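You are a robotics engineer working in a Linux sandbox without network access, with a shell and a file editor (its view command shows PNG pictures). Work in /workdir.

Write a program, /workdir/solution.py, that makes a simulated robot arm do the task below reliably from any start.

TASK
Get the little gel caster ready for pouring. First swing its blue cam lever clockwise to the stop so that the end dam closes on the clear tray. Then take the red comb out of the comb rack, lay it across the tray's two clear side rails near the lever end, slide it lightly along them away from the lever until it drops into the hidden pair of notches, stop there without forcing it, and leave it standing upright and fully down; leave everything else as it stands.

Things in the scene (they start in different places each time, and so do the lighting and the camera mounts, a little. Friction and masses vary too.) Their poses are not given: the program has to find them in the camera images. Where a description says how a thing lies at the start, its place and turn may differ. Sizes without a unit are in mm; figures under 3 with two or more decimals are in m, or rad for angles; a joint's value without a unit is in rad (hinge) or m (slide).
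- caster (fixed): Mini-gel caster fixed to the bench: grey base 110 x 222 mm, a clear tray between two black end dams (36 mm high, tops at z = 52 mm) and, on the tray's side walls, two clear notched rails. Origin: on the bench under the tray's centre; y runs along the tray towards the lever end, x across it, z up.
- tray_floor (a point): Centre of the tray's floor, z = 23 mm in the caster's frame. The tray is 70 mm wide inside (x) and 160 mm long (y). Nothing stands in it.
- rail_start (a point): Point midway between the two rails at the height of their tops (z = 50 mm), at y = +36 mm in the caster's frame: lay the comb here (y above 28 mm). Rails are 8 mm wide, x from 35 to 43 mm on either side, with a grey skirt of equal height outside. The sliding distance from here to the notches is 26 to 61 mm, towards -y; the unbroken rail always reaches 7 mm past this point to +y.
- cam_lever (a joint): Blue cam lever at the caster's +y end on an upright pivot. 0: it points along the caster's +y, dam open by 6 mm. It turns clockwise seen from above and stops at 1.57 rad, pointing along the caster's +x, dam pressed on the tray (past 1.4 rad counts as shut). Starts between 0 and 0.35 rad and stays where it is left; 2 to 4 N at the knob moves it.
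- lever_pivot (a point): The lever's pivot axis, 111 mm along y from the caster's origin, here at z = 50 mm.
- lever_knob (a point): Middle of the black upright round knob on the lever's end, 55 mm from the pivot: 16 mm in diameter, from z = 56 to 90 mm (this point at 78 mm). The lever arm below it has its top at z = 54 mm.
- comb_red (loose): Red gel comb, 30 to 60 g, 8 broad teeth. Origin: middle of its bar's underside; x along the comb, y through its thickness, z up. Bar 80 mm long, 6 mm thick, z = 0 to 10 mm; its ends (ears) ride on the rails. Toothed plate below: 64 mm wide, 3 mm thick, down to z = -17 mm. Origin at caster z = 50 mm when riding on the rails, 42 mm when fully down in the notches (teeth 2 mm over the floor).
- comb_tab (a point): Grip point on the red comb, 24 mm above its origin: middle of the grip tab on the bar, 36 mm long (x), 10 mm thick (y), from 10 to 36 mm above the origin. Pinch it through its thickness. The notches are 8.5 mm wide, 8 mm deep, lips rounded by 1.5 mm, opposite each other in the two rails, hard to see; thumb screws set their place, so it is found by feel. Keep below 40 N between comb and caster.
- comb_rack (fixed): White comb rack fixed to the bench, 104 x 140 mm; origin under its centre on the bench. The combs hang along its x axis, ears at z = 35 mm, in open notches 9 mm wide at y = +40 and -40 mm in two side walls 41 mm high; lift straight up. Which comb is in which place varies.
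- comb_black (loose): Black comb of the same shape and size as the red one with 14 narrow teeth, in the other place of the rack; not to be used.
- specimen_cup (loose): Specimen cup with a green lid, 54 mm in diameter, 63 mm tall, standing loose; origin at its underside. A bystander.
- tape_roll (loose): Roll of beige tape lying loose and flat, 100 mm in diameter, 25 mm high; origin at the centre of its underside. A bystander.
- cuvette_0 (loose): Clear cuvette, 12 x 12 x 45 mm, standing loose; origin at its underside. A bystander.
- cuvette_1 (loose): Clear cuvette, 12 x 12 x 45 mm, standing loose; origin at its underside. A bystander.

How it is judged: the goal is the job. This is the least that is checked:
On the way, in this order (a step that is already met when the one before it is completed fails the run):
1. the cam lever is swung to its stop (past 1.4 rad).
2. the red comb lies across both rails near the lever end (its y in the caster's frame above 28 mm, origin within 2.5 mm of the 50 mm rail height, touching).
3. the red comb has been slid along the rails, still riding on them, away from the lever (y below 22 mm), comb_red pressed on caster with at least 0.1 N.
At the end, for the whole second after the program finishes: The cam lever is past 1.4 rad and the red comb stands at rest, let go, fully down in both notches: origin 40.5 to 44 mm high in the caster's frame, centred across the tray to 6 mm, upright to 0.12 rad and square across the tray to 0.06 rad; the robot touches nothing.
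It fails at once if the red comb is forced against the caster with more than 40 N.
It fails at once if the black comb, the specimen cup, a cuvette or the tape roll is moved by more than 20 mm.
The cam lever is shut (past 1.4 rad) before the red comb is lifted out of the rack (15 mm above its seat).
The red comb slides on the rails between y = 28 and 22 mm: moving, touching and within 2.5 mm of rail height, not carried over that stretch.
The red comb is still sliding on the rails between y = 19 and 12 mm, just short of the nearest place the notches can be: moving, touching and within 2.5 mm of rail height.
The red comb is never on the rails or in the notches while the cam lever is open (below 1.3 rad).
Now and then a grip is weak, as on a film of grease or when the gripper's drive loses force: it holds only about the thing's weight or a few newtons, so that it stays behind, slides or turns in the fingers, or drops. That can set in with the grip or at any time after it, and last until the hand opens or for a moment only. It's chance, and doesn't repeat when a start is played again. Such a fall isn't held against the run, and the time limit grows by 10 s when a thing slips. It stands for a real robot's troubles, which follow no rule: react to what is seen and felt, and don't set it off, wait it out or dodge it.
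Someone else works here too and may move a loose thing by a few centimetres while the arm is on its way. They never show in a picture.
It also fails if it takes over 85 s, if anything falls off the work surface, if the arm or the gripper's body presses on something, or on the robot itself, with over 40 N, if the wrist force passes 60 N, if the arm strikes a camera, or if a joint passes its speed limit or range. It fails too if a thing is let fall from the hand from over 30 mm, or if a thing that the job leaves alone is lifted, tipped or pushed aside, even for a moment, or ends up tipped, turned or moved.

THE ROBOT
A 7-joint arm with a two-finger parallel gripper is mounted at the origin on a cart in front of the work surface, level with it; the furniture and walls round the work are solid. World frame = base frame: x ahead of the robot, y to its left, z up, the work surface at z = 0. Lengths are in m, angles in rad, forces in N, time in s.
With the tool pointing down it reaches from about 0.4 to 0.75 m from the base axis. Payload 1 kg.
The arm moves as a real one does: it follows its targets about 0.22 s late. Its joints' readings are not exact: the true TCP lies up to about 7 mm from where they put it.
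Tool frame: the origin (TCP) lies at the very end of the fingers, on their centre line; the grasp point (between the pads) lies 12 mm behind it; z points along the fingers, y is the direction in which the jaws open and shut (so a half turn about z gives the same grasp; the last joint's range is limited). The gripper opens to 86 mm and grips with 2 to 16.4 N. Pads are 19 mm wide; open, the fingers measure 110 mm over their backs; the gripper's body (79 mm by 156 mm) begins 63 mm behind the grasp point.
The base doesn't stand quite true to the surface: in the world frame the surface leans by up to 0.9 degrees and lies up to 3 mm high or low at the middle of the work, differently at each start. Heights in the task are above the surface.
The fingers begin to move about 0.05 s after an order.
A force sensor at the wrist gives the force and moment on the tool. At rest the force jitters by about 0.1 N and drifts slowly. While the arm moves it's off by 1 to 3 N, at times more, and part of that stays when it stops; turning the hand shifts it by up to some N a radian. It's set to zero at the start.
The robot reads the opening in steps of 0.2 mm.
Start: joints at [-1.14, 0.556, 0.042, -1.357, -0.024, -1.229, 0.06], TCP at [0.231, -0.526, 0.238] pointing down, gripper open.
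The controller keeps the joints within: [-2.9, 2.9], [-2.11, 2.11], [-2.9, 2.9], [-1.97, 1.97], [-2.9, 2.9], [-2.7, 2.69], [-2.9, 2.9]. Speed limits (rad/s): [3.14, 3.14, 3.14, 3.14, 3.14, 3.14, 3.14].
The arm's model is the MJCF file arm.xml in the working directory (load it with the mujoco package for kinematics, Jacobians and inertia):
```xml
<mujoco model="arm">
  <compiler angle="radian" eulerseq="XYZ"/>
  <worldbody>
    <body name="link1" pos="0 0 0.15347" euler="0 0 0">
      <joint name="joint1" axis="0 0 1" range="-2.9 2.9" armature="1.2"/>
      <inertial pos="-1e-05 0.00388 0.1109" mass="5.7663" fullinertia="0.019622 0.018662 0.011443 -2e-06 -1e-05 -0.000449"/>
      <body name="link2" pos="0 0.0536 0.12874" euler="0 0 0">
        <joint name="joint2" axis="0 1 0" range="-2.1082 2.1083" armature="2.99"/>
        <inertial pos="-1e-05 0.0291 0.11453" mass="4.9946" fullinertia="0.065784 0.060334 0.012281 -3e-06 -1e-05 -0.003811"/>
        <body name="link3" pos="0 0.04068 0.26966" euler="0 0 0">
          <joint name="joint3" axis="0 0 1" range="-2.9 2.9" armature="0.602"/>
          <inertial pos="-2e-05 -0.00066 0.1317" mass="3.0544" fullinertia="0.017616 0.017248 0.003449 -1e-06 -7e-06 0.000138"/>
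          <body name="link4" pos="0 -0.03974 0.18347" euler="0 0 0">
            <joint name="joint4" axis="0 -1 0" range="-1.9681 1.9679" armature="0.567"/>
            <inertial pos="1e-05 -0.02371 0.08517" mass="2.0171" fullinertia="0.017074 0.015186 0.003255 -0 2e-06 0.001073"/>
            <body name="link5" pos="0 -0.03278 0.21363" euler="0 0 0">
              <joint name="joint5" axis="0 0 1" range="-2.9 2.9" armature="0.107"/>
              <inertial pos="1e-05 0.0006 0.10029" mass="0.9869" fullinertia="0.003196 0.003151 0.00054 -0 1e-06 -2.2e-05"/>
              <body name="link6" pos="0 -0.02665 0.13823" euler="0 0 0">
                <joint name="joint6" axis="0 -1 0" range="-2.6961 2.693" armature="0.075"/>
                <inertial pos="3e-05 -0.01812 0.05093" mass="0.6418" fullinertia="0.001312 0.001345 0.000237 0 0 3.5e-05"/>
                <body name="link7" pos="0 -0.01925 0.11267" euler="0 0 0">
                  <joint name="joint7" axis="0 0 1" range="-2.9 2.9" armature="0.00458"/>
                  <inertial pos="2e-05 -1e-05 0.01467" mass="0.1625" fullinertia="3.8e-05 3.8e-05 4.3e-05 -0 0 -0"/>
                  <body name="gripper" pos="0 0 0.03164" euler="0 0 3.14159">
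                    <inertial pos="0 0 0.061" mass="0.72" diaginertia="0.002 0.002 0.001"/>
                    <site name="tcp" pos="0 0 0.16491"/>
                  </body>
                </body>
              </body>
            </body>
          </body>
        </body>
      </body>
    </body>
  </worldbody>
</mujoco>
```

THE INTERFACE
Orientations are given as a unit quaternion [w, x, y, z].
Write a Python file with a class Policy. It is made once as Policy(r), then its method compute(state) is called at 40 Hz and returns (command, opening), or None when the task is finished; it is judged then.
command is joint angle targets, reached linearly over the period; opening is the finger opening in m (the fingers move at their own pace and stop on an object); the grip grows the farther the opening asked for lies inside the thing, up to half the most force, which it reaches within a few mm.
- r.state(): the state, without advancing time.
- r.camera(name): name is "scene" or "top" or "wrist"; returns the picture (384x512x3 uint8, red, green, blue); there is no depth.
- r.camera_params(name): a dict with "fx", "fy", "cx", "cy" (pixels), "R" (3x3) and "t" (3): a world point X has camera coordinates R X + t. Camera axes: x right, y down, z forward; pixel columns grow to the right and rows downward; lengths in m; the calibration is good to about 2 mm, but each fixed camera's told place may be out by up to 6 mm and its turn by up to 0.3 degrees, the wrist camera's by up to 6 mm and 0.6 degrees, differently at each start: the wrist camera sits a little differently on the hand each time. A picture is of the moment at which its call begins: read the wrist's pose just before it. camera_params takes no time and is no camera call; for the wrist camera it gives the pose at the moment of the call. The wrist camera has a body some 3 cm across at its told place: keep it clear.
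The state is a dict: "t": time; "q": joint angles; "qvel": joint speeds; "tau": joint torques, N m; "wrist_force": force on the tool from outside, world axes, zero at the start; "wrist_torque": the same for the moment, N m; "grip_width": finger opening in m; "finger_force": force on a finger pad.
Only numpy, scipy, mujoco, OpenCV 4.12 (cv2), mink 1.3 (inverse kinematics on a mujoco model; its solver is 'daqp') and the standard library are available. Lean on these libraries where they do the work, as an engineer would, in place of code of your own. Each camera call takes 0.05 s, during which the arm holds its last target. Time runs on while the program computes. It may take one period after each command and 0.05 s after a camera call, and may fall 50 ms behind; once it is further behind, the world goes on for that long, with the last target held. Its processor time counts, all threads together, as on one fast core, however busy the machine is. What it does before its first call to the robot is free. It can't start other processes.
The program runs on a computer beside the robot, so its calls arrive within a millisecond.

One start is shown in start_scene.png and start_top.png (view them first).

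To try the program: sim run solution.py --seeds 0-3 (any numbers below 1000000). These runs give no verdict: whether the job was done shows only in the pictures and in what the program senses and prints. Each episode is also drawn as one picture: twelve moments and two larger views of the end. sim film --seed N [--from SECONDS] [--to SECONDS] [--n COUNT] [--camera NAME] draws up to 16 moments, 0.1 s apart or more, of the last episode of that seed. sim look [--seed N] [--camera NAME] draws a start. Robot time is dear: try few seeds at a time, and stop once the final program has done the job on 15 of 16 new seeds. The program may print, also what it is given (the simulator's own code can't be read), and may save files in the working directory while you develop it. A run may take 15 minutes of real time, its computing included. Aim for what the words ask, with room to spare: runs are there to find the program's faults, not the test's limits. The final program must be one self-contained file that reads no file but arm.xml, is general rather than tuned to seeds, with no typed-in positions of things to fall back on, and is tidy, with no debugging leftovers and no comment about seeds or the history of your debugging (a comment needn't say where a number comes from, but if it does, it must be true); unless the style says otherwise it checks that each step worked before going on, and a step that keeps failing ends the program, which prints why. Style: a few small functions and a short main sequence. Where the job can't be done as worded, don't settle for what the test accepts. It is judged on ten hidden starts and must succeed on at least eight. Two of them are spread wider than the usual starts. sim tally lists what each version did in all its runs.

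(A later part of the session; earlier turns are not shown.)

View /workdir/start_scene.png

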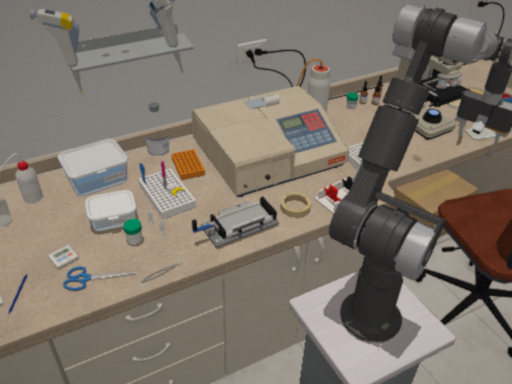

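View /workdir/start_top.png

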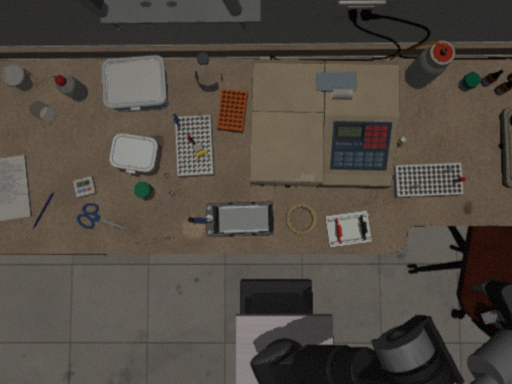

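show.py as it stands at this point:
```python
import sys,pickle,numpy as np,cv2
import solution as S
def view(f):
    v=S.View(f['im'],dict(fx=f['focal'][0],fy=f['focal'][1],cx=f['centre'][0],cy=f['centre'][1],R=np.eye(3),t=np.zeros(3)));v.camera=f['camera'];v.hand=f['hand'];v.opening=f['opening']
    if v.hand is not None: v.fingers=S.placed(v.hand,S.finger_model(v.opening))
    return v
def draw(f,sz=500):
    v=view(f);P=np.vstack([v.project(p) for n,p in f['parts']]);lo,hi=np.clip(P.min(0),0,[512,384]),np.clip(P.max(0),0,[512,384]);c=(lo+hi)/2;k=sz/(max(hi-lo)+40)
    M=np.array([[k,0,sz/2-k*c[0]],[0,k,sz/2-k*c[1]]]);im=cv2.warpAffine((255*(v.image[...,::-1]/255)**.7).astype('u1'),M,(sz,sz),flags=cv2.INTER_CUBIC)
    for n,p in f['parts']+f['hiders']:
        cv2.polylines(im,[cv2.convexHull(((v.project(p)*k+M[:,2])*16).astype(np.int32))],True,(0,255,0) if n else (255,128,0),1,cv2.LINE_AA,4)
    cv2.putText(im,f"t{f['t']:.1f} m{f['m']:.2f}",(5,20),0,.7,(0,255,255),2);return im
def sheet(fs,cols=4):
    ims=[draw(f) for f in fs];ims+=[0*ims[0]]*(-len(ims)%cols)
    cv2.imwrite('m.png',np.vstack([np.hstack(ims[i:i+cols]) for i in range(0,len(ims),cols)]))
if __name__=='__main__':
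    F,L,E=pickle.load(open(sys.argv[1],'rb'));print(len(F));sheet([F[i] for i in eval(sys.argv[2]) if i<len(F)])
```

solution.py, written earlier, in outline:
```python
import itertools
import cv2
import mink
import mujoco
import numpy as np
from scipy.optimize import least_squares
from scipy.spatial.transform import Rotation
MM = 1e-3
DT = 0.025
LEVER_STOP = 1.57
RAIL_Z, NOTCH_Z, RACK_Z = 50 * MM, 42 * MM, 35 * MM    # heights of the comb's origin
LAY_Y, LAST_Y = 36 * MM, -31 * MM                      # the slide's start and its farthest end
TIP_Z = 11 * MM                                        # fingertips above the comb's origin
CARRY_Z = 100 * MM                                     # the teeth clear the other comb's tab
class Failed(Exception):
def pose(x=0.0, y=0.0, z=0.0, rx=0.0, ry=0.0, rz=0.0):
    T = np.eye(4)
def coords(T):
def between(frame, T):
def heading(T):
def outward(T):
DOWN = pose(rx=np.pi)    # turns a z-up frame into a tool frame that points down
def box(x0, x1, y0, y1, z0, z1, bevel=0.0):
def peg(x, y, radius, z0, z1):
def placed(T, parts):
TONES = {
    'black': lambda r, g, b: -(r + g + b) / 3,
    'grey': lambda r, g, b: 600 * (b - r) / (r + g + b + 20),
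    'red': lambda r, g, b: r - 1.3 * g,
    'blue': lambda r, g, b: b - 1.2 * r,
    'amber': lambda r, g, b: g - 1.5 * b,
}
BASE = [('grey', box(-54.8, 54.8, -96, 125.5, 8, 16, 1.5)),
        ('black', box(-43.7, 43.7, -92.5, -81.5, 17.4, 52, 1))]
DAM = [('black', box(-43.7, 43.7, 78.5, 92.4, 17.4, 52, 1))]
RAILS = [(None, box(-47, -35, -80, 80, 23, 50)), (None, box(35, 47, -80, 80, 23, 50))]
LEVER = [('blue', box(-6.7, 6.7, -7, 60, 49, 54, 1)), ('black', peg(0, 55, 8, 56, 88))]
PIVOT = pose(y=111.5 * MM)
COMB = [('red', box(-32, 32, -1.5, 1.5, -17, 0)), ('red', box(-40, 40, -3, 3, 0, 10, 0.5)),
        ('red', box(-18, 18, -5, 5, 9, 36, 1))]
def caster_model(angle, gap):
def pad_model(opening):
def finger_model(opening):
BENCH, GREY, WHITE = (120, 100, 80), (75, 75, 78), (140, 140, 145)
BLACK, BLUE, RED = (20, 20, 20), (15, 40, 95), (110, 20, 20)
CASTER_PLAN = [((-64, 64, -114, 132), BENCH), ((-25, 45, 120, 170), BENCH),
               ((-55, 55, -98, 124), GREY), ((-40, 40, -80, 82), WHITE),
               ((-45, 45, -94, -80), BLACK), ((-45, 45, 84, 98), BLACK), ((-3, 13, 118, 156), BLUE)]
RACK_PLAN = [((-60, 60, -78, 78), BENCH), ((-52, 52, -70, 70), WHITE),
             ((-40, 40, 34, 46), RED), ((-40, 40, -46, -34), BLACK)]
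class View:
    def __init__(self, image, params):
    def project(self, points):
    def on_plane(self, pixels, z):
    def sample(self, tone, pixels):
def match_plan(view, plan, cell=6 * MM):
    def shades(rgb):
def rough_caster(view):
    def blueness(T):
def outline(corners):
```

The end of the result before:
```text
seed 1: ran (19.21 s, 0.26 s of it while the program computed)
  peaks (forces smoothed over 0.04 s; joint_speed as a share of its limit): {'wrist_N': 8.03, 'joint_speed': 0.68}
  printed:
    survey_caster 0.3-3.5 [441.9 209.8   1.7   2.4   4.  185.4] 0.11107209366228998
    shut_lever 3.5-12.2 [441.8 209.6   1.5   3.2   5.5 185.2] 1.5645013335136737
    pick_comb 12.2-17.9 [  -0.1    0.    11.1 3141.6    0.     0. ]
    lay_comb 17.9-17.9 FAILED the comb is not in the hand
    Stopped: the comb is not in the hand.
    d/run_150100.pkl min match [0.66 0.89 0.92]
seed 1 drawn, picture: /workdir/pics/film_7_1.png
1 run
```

```bash
cd /workdir; python show.py d/run_150100.pkl 'range(8)'; cat > lg.py <<'E'
import sys,pickle,numpy as np
np.set_printoptions(precision=1,suppress=True,linewidth=170)
F,L,E=pickle.load(open(sys.argv[1],'rb'));a,b,k=map(float,sys.argv[2:5])
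C=[e[3] for e in E if e[0] in('shut_lever','survey_caster')][-1][0];Ci=np.linalg.inv(C)
for l in L[(L[:,0]>a)&(L[:,0]<b)][::int(k)]: print(f'{l[0]:.2f}',(Ci@np.r_[l[1:4],1])[:3]*1e3,Ci[:3,:3]@(l[4:7]-l[1:4])*1e3,'F',Ci[:3,:3]@l[7:10],'w %.1f ff %.1f'%(l[10]*1e3,l[11]))
E
python lg.py d/run_150100.pkl 6 10.6 4;python lg.py d/run_150100.pkl 15 18 3
```

View /workdir/m.png

View /workdir/pics/film_7_1.png

```text
5
6.01 [  6.1 166.4  66.1] [0.2 0.4 8.9] F [-0.7  2.5 -0. ] w 34.0 ff 0.0
6.11 [  6.1 166.4  66.1] [-0.1  0.1  3.8] F [-0.6  2.9 -0.4] w 30.1 ff 0.0
6.21 [  6.1 166.4  66.1] [0.  0.1 1.5] F [-0.8  2.7  0. ] w 20.5 ff 0.0
6.31 [  6.5 166.4  66.1] [-0.2  0.2  0.8] F [-0.7  2.6 -0.1] w 19.2 ff 0.0
6.41 [  7.7 166.2  66.1] [-1.4  0.4  0.5] F [-0.8  2.7  0.2] w 19.0 ff 0.0
6.51 [  9.6 165.9  66.1] [-3.3  0.6  0.1] F [-0.3  2.3  0. ] w 19.0 ff 0.0
6.61 [ 12.1 165.4  66.1] [-6.1  0.9 -0.7] F [-0.5  2.6 -0.2] w 19.0 ff 0.0
6.71 [ 15.1 164.6  66.1] [-9.2  1.6 -1.6] F [-1.5  1.9  0.4] w 19.0 ff 0.0
6.81 [ 18.6 163.5  66.1] [-11.2   3.1  -1.5] F [-2.1  3.5  0.9] w 19.0 ff 0.8
6.91 [ 22.3 162.1  66.1] [-13.4   4.2  -1.6] F [-3.4  2.9  1.7] w 19.0 ff 1.2
7.01 [ 26.2 160.1  66.1] [-13.8   5.4  -1.6] F [-3.   3.2  1.5] w 19.0 ff 1.2
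7.11 [ 30.1 157.8  66.1] [-14.2   6.7  -1.6] F [-2.7  4.4  2. ] w 19.0 ff 1.2
7.21 [ 34.  155.   66.1] [-14.2   8.1  -1.6] F [-2.8  3.8  1.2] w 19.0 ff 1.3
7.31 [ 37.7 151.8  66.1] [-14.    9.5  -1.6] F [-2.7  3.7  1.7] w 19.0 ff 1.3
7.41 [ 41.2 148.2  66.2] [-13.3  10.9  -1.6] F [-2.2  3.9  1.5] w 19.0 ff 1.3
7.51 [ 44.3 144.4  66.2] [-12.5  12.   -1.6] F [-1.7  4.1  1.5] w 19.0 ff 1.3
7.61 [ 47.  140.5  66.2] [-11.4  13.   -1.6] F [-1.3  5.   0.2] w 19.0 ff 1.4
7.71 [ 49.2 136.4  66.2] [-10.1  13.7  -1.6] F [-0.4  5.   0.5] w 19.0 ff 1.4
7.81 [ 51.  132.5  66.2] [-8.7 14.1 -1.6] F [-0.4  5.7  0.7] w 19.0 ff 1.4
7.91 [ 52.4 128.7  66.2] [-7.3 14.2 -1.6] F [ 0.1  5.3 -0. ] w 19.0 ff 1.5
8.01 [ 53.4 125.3  66.2] [-6.  13.9 -1.5] F [ 0.7  6.1 -0.6] w 19.0 ff 1.5
8.11 [ 54.  122.2  66.2] [-4.7 13.3 -1.5] F [ 1.5  5.6 -1.2] w 19.0 ff 1.5
8.21 [ 54.5 119.7  66.2] [-3.6 12.2 -1.6] F [ 1.5  5.7 -2. ] w 19.0 ff 1.4
8.31 [ 54.7 117.8  66.2] [-2.6 11.  -1.6] F [ 0.7  5.1 -0.9] w 19.0 ff 1.3
8.41 [ 54.8 116.6  66.2] [-1.9  9.4 -1.6] F [ 0.9  4.1 -0.3] w 19.0 ff 1.2
8.51 [ 54.9 116.2  66.2] [-1.3  7.7 -1.7] F [0.5 3.9 1.3] w 19.0 ff 1.2
8.61 [ 54.9 116.2  66.2] [-0.9  6.  -1.8] F [0.6 4.6 2.3] w 19.0 ff 1.2
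8.71 [ 54.9 116.2  66.2] [-0.4  3.9 -2.3] F [1.3 4.1 2.4] w 19.0 ff 1.3
8.81 [ 54.9 116.2  66.2] [-0.   2.4 -2.2] F [ 2.4  4.5 -0. ] w 19.0 ff 1.3
8.91 [ 54.9 116.2  66.2] [-0.   1.6 -2. ] F [ 2.3  4.5 -1.8] w 19.0 ff 1.3
9.01 [ 54.9 115.4  66.2] [-0.3  1.2 -1.5] F [ 2.   4.3 -2.4] w 19.0 ff 1.3
9.11 [ 55.  114.6  66.2] [-0.5  1.4 -1.2] F [ 1.7  3.9 -2.3] w 19.0 ff 1.2
9.21 [ 55.  113.8  66.2] [-0.7  1.7 -0.8] F [ 1.6  4.1 -2.1] w 19.0 ff 1.2
9.31 [ 55.  113.   66.2] [-0.7  1.7 -0.6] F [ 1.4  4.4 -2.7] w 19.0 ff 1.2
9.41 [ 55.  112.2  66.2] [-0.7  1.6 -0.4] F [ 1.1  4.2 -2.8] w 19.0 ff 1.2
9.51 [ 55.  111.4  66.2] [-0.7  1.6 -0.2] F [ 1.2  3.9 -2.5] w 19.0 ff 1.2
9.61 [ 55.  110.7  66.2] [-0.6  1.6 -0.1] F [ 1.1  4.2 -2.3] w 19.0 ff 1.2
9.71 [ 55.  109.9  66.2] [-0.6  1.6 -0.1] F [ 1.3  4.1 -2.2] w 19.0 ff 1.1
9.81 [ 55.  109.1  66.2] [-0.6  1.6 -0.1] F [ 0.8  3.6 -1.9] w 19.0 ff 1.1
9.91 [ 54.9 108.3  66.2] [-0.6  1.7 -0.1] F [ 0.4  3.8 -2.2] w 19.0 ff 1.1
10.01 [ 54.9 107.5  66.2] [-0.6  2.5 -0.1] F [ 0.3  4.5 -2.3] w 19.0 ff 1.5
10.11 [ 54.8 106.7  66.2] [-0.7  3.2 -0.1] F [-0.1  5.5 -1.8] w 19.0 ff 2.0
10.21 [ 54.7 105.9  66.2] [-0.7  4.  -0.1] F [-0.2  6.4 -1.9] w 19.0 ff 2.5
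10.31 [ 54.6 105.1  66.2] [-0.7  4.8 -0.1] F [-0.3  7.4 -2.2] w 19.0 ff 3.0
10.41 [ 54.5 104.3  66.2] [-0.8  5.6 -0.1] F [-0.7  8.3 -2.2] w 19.0 ff 3.4
10.51 [ 54.6 105.   66.2] [-0.9  4.8 -0.1] F [-0.4  9.1 -2.4] w 19.2 ff 3.7
15.01 [ -31.5 -387.5   85. ] [-0.6 -1.6  5. ] F [ 0.6  0.1 -0.1] w 36.0 ff 0.0
15.08 [ -31.5 -387.5   85. ] [-0.4 -1.5  2.6] F [ 0.8  0.4 -0.1] w 36.0 ff 0.0
15.16 [ -31.5 -387.5   85. ] [-0.2 -1.5  1.6] F [0.7 0.6 0.1] w 36.0 ff 0.0
15.23 [ -31.5 -387.5   85. ] [-0.2 -1.4  1.2] F [ 0.6  0.8 -0. ] w 36.0 ff 0.0
15.31 [ -31.5 -387.5   85. ] [-0.3 -1.3  0.9] F [ 0.7  0.8 -0.2] w 36.0 ff 0.0
15.43 [ -31.5 -387.5   85. ] [-0.4 -1.1  0.6] F [0.8 0.6 0.1] w 36.0 ff 0.0
15.51 [ -31.5 -387.5   84.9] [-0.5 -1.   0.5] F [0.9 0.7 0. ] w 36.0 ff 0.0
15.58 [ -31.3 -387.6   83.3] [-0.8 -0.8  2. ] F [ 0.6  0.5 -0.1] w 36.0 ff 0.0
15.66 [ -31.  -387.9   80.2] [-1.1 -0.6  5. ] F [ 0.6  0.6 -0. ] w 36.0 ff 0.0
15.73 [ -30.5 -388.3   75.9] [-1.   0.   8.6] F [ 0.7  1.  -0.1] w 36.0 ff 0.0
15.81 [ -29.9 -388.7   70.8] [-1.1  0.6 11.8] F [ 1.   1.  -0.1] w 36.0 ff 0.0
15.88 [ -29.3 -389.2   65.3] [-1.6  0.7 14.1] F [0.5 0.7 0.2] w 36.0 ff 0.0
15.96 [ -28.7 -389.6   59.8] [-1.6  1.2 15.4] F [0.7 0.7 0.5] w 36.0 ff 0.0
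16.03 [ -28.1 -390.1   54.7] [-1.5  1.5 15.5] F [0.3 0.6 0.1] w 36.0 ff 0.0
16.11 [ -27.6 -390.4   50.4] [-1.5  1.4 14.6] F [-0.   0.  -0.3] w 36.0 ff 0.0
16.18 [ -27.3 -390.7   47.3] [-0.6  2.1 12.5] F [0.3 1.3 0.1] w 36.0 ff 0.0
16.26 [ -27.1 -390.8   45.7] [0.  2.5 9.3] F [ 1.1  1.2 -0.1] w 36.0 ff 0.0
16.33 [ -27.1 -390.9   45.6] [-0.2  1.5  5.6] F [0.8 0.6 0.1] w 36.0 ff 0.0
16.41 [ -27.1 -390.9   45.6] [-0.3  0.8  2.8] F [ 0.8  0.6 -0.2] w 36.0 ff 0.0
16.48 [ -27.1 -390.9   45.6] [0.  0.7 1.3] F [ 0.6  0.7 -0.2] w 36.0 ff 0.0
16.56 [ -27.1 -390.9   45.6] [0.2 0.5 0.7] F [ 0.8  0.8 -0.3] w 36.0 ff 0.0
16.63 [ -27.1 -390.9   45.6] [0.2 0.3 0.4] F [ 0.8  0.9 -0. ] w 36.0 ff 0.0
16.71 [ -27.1 -390.9   45.6] [0.2 0.2 0.3] F [0.7 0.9 0.1] w 32.1 ff 0.0
16.78 [ -27.1 -390.9   45.6] [0.2 0.1 0.2] F [0.6 0.8 0.1] w 20.5 ff 0.0
16.86 [ -27.1 -390.9   45.6] [0.1 0.1 0.2] F [0.6 1.  0.1] w 10.0 ff 8.2
16.93 [ -27.1 -390.9   45.6] [0.2 0.  0.2] F [0.8 0.8 0.5] w 10.0 ff 8.2
17.01 [ -27.1 -390.9   45.6] [0.2 0.  0.2] F [0.7 0.9 0.7] w 10.0 ff 8.2
17.08 [ -27.1 -390.9   45.6] [0.2 0.  0.1] F [0.7 0.7 0.3] w 10.0 ff 2.2
17.16 [ -27.1 -390.9   46.5] [ 0.1  0.1 -0.9] F [0.8 0.9 0.3] w 10.0 ff 1.8
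17.23 [ -27.1 -390.8   50.7] [ 0.2  0.  -5.1] F [0.8 0.9 0.4] w 10.0 ff 1.7
17.31 [ -27.2 -390.8   57.7] [  0.2   0.  -12.1] F [0.8 1.  0.2] w 10.0 ff 1.7
17.38 [ -27.2 -390.8   66.6] [ -0.4   0.3 -20.9] F [ 1.2  0.5 -0.5] w 10.0 ff 1.7
17.46 [ -27.3 -390.7   76.5] [ -3.6   2.  -29.1] F [ 0.7  1.  -0.9] w 10.0 ff 1.7
17.53 [ -27.3 -390.7   86.5] [ -4.4   2.  -32.3] F [ 1.2  1.3 -0.8] w 10.0 ff 1.7
17.61 [ -27.4 -390.7   95.8] [ -3.5   1.4 -32. ] F [-0.1  1.1 -0.5] w 10.0 ff 1.7
17.68 [ -27.4 -390.6  103.6] [ -2.2   0.2 -29. ] F [0.3 0.8 0.2] w 8.7 ff 0.0
17.76 [ -27.4 -390.6  108.8] [ -1.4  -0.5 -23.9] F [0.7 0.9 0.3] w 1.8 ff 0.0
17.83 [ -27.4 -390.6  110.8] [ -1.1  -0.9 -16.6] F [0.9 1.1 0.3] w 0.5 ff 0.0
```

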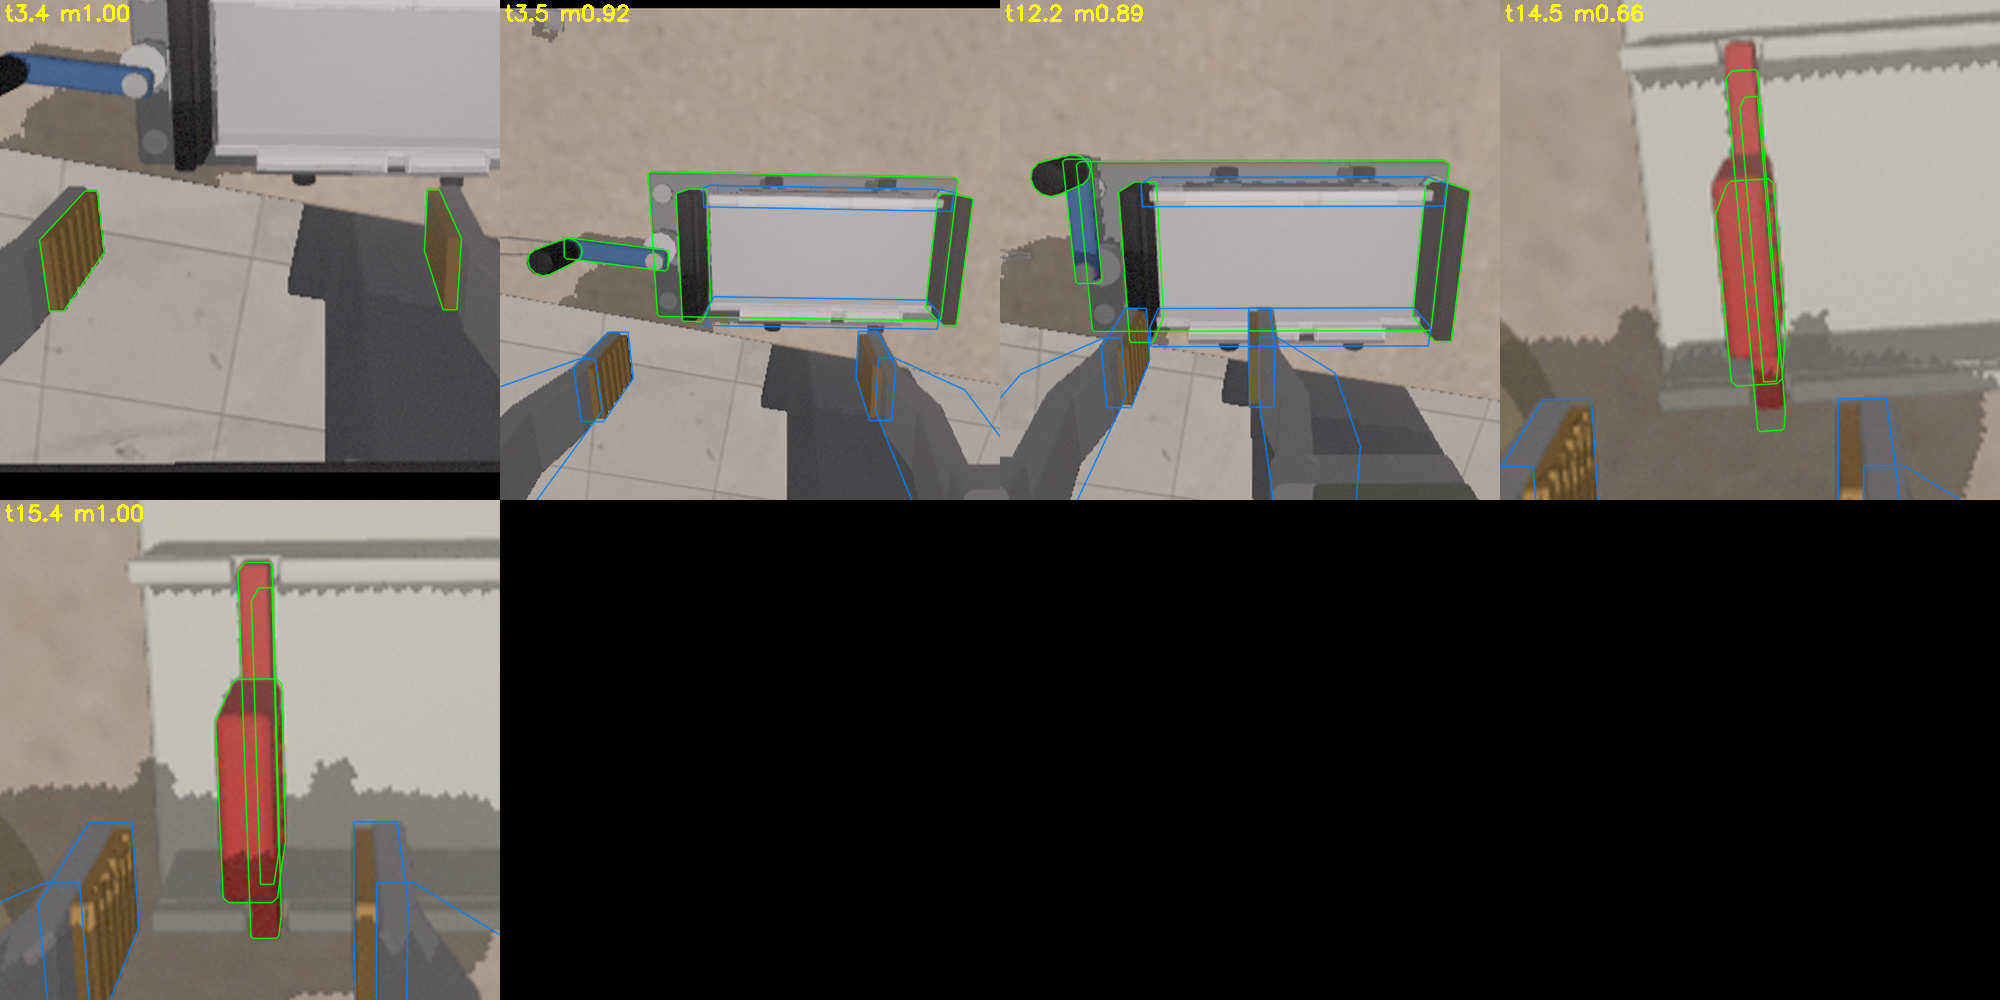

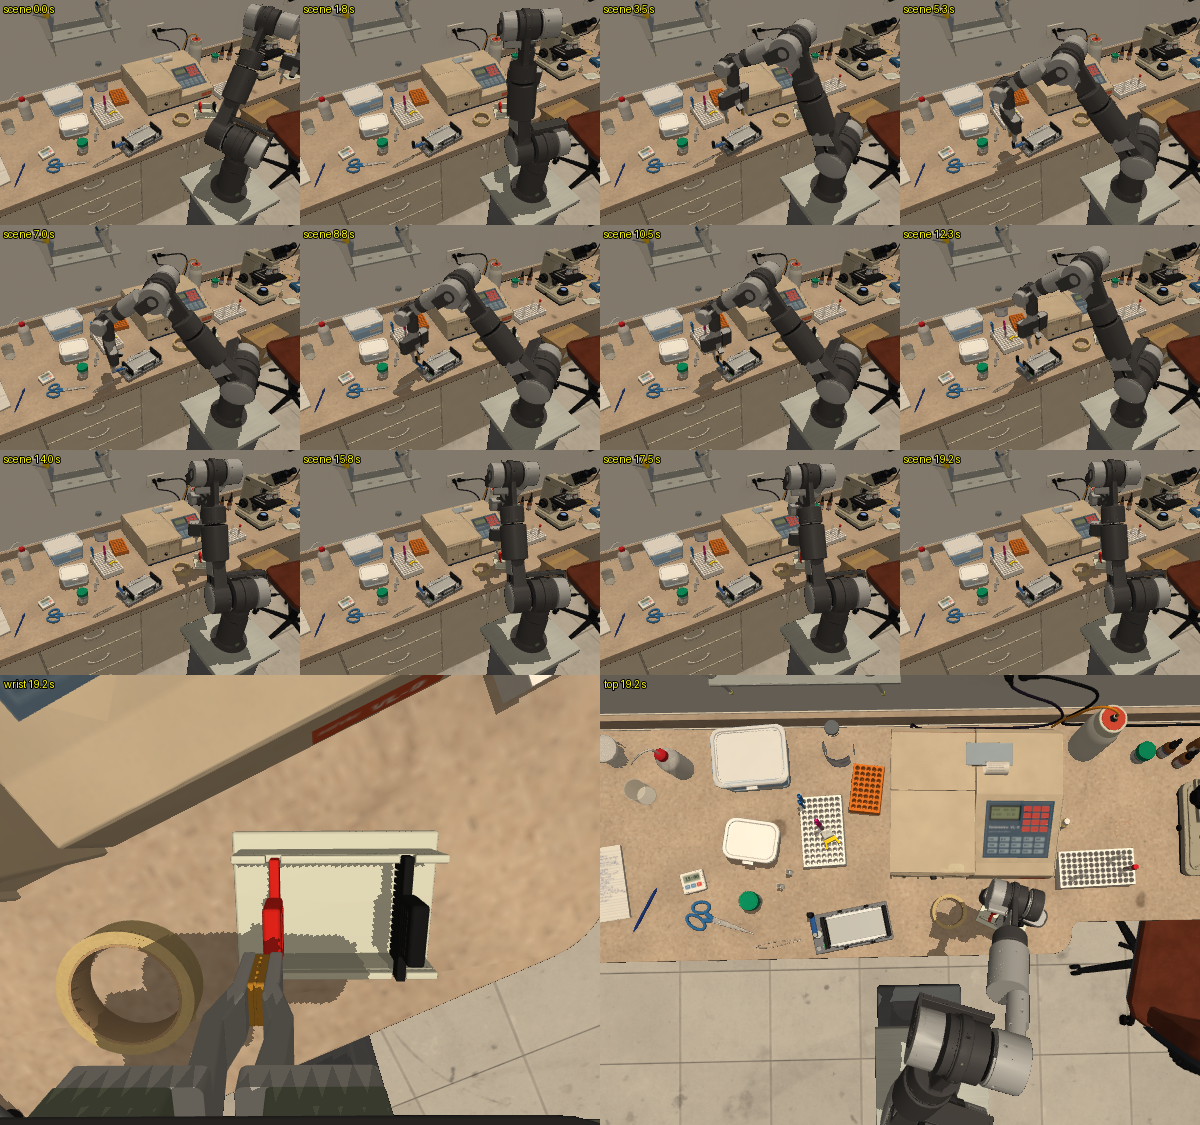

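```bash
cd /workdir; cat > t3.py <<'E'
from solution import *
np.set_printoptions(precision=3,suppress=True,linewidth=170)
class R:
    q=np.array([-1.14, 0.556, 0.042, -1.357, -0.024, -1.229, 0.06])
    def state(s): return dict(q=s.q)
r=R();b=Robot(r)
def go(T,sp=0.25):
    e=0;v=0
    for q,_ in b.move(T,sp): v=max(v,abs(q-r.q).max()/DT);r.q=q; e=max(e,np.linalg.norm(coords(between(b.hand(),b.target))[:3]))
    print(T[:3,3],r.q,coords(between(b.hand(),b.target))*1e3,round(e*1e3,1),round(v,2))
go(pose(.48,-.2,.15)@DOWN)
for x in (.46,.44,.43,.42,.41,.40,.46): go(pose(x,0.04,.06)@DOWN,.1)
E
python t3.py; python -c "
import pickle,numpy as np
F,L,E=pickle.load(open('d/run_150100.pkl','rb'));print(F[3]['im'][130:240:5,228:234:2].reshape(-1,9)); print(L[:130:10,13:].round(2))"
```

```text
[ 0.48 -0.2   0.15] [-0.376  0.54   0.041 -1.671 -0.026 -0.931 -0.325] [-0.    -0.     0.    -0.001 -0.    -0.   ] 0.0 0.71
[0.46 0.04 0.06] [ 0.115  0.594  0.034 -1.931 -0.033 -0.617  0.169] [-0.    -0.     0.    -0.006  0.001  0.   ] 0.0 0.3
[0.44 0.04 0.06] [ 0.212  0.6   -0.093 -1.948  0.093 -0.598  0.059] [-0.229  0.021  0.046  0.038  0.282 -0.   ] 0.2 0.75
[0.43 0.04 0.06] [ 0.278  0.613 -0.18  -1.948  0.185 -0.597 -0.024] [-0.4    0.037  0.086  0.071  0.496 -0.   ] 0.4 0.39
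[0.42 0.04 0.06] [ 0.343  0.629 -0.268 -1.948  0.28  -0.6   -0.109] [-0.588  0.056  0.132  0.105  0.732 -0.   ] 0.6 0.41
[0.41 0.04 0.06] [ 0.407  0.651 -0.358 -1.948  0.38  -0.609 -0.199] [-0.801  0.078  0.187  0.141  1.    -0.   ] 0.8 0.43
[0.4  0.04 0.06] [ 0.471  0.677 -0.45  -1.948  0.485 -0.625 -0.293] [-1.051  0.105  0.254  0.18   1.315 -0.   ] 1.1 0.45
[0.46 0.04 0.06] [ 0.115  0.594  0.034 -1.931 -0.033 -0.617  0.169] [-0.    -0.     0.    -0.006  0.001  0.   ] 1.1 1.41
[[136 132 122 129 124 114 126 122 112]
 [155  60  54 159  59  53 161  59  53]
 [163  59  53 163  58  55 161  58  53]
 [156  57  53 162  58  54 163  60  54]
 [143  52  49 162  57  52 165  61  56]
 [115  66  59 162  57  53 162  58  52]
 [ 95  85  78 159  54  49 163  57  54]
 [106 103  94 160  57  52 161  55  51]
 [ 92  42  38  92  47  41  92  44  38]
 [156  51  46 158  52  47 159  54  49]
 [162  53  49 161  54  49 163  54  51]
 [161  51  47 163  54  47 164  53  49]
 [160  50  44 158  48  44 162  51  46]
 [160  49  45 161  48  45 161  49  44]
 [162  49  43 161  47  42 160  47  43]
 [156  43  40 161  47  43 162  49  44]
 [146  39  35 161  45  42 160  45  41]
 [137  38  33 159  41  37 159  45  39]
 [136  39  35 162  45  41 159  40  39]
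 [ 79  68  64 104  54  51 103  54  51]
 [ 76  74  66  78  78  72  81  80  75]
 [ 92  90  84  94  92  86  95  94  87]]
[[-1.14  0.56  0.04 -1.36 -0.02 -1.23  0.06]
 [-1.14  0.55  0.04 -1.36 -0.02 -1.23  0.06]
 [-1.11  0.51  0.04 -1.44 -0.02 -1.19  0.05]
 [-1.04  0.43  0.04 -1.58 -0.02 -1.13  0.03]
 [-0.91  0.32  0.04 -1.76 -0.02 -1.05  0.02]
 [-0.68  0.24  0.01 -1.91 -0.   -0.99  0.03]
 [-0.2   0.24 -0.23 -1.94  0.07 -0.96  0.04]
 [ 0.24  0.28 -0.4  -1.94  0.15 -0.93  0.09]
 [ 0.36  0.28 -0.22 -1.94  0.08 -0.91  0.25]
 [ 0.37  0.3   0.   -1.91  0.   -0.91  0.37]
 [ 0.47  0.38  0.04 -1.81 -0.02 -0.94  0.39]
 [ 0.53  0.44  0.04 -1.73 -0.02 -0.96  0.39]
 [ 0.54  0.46  0.04 -1.71 -0.02 -0.97  0.39]]
```

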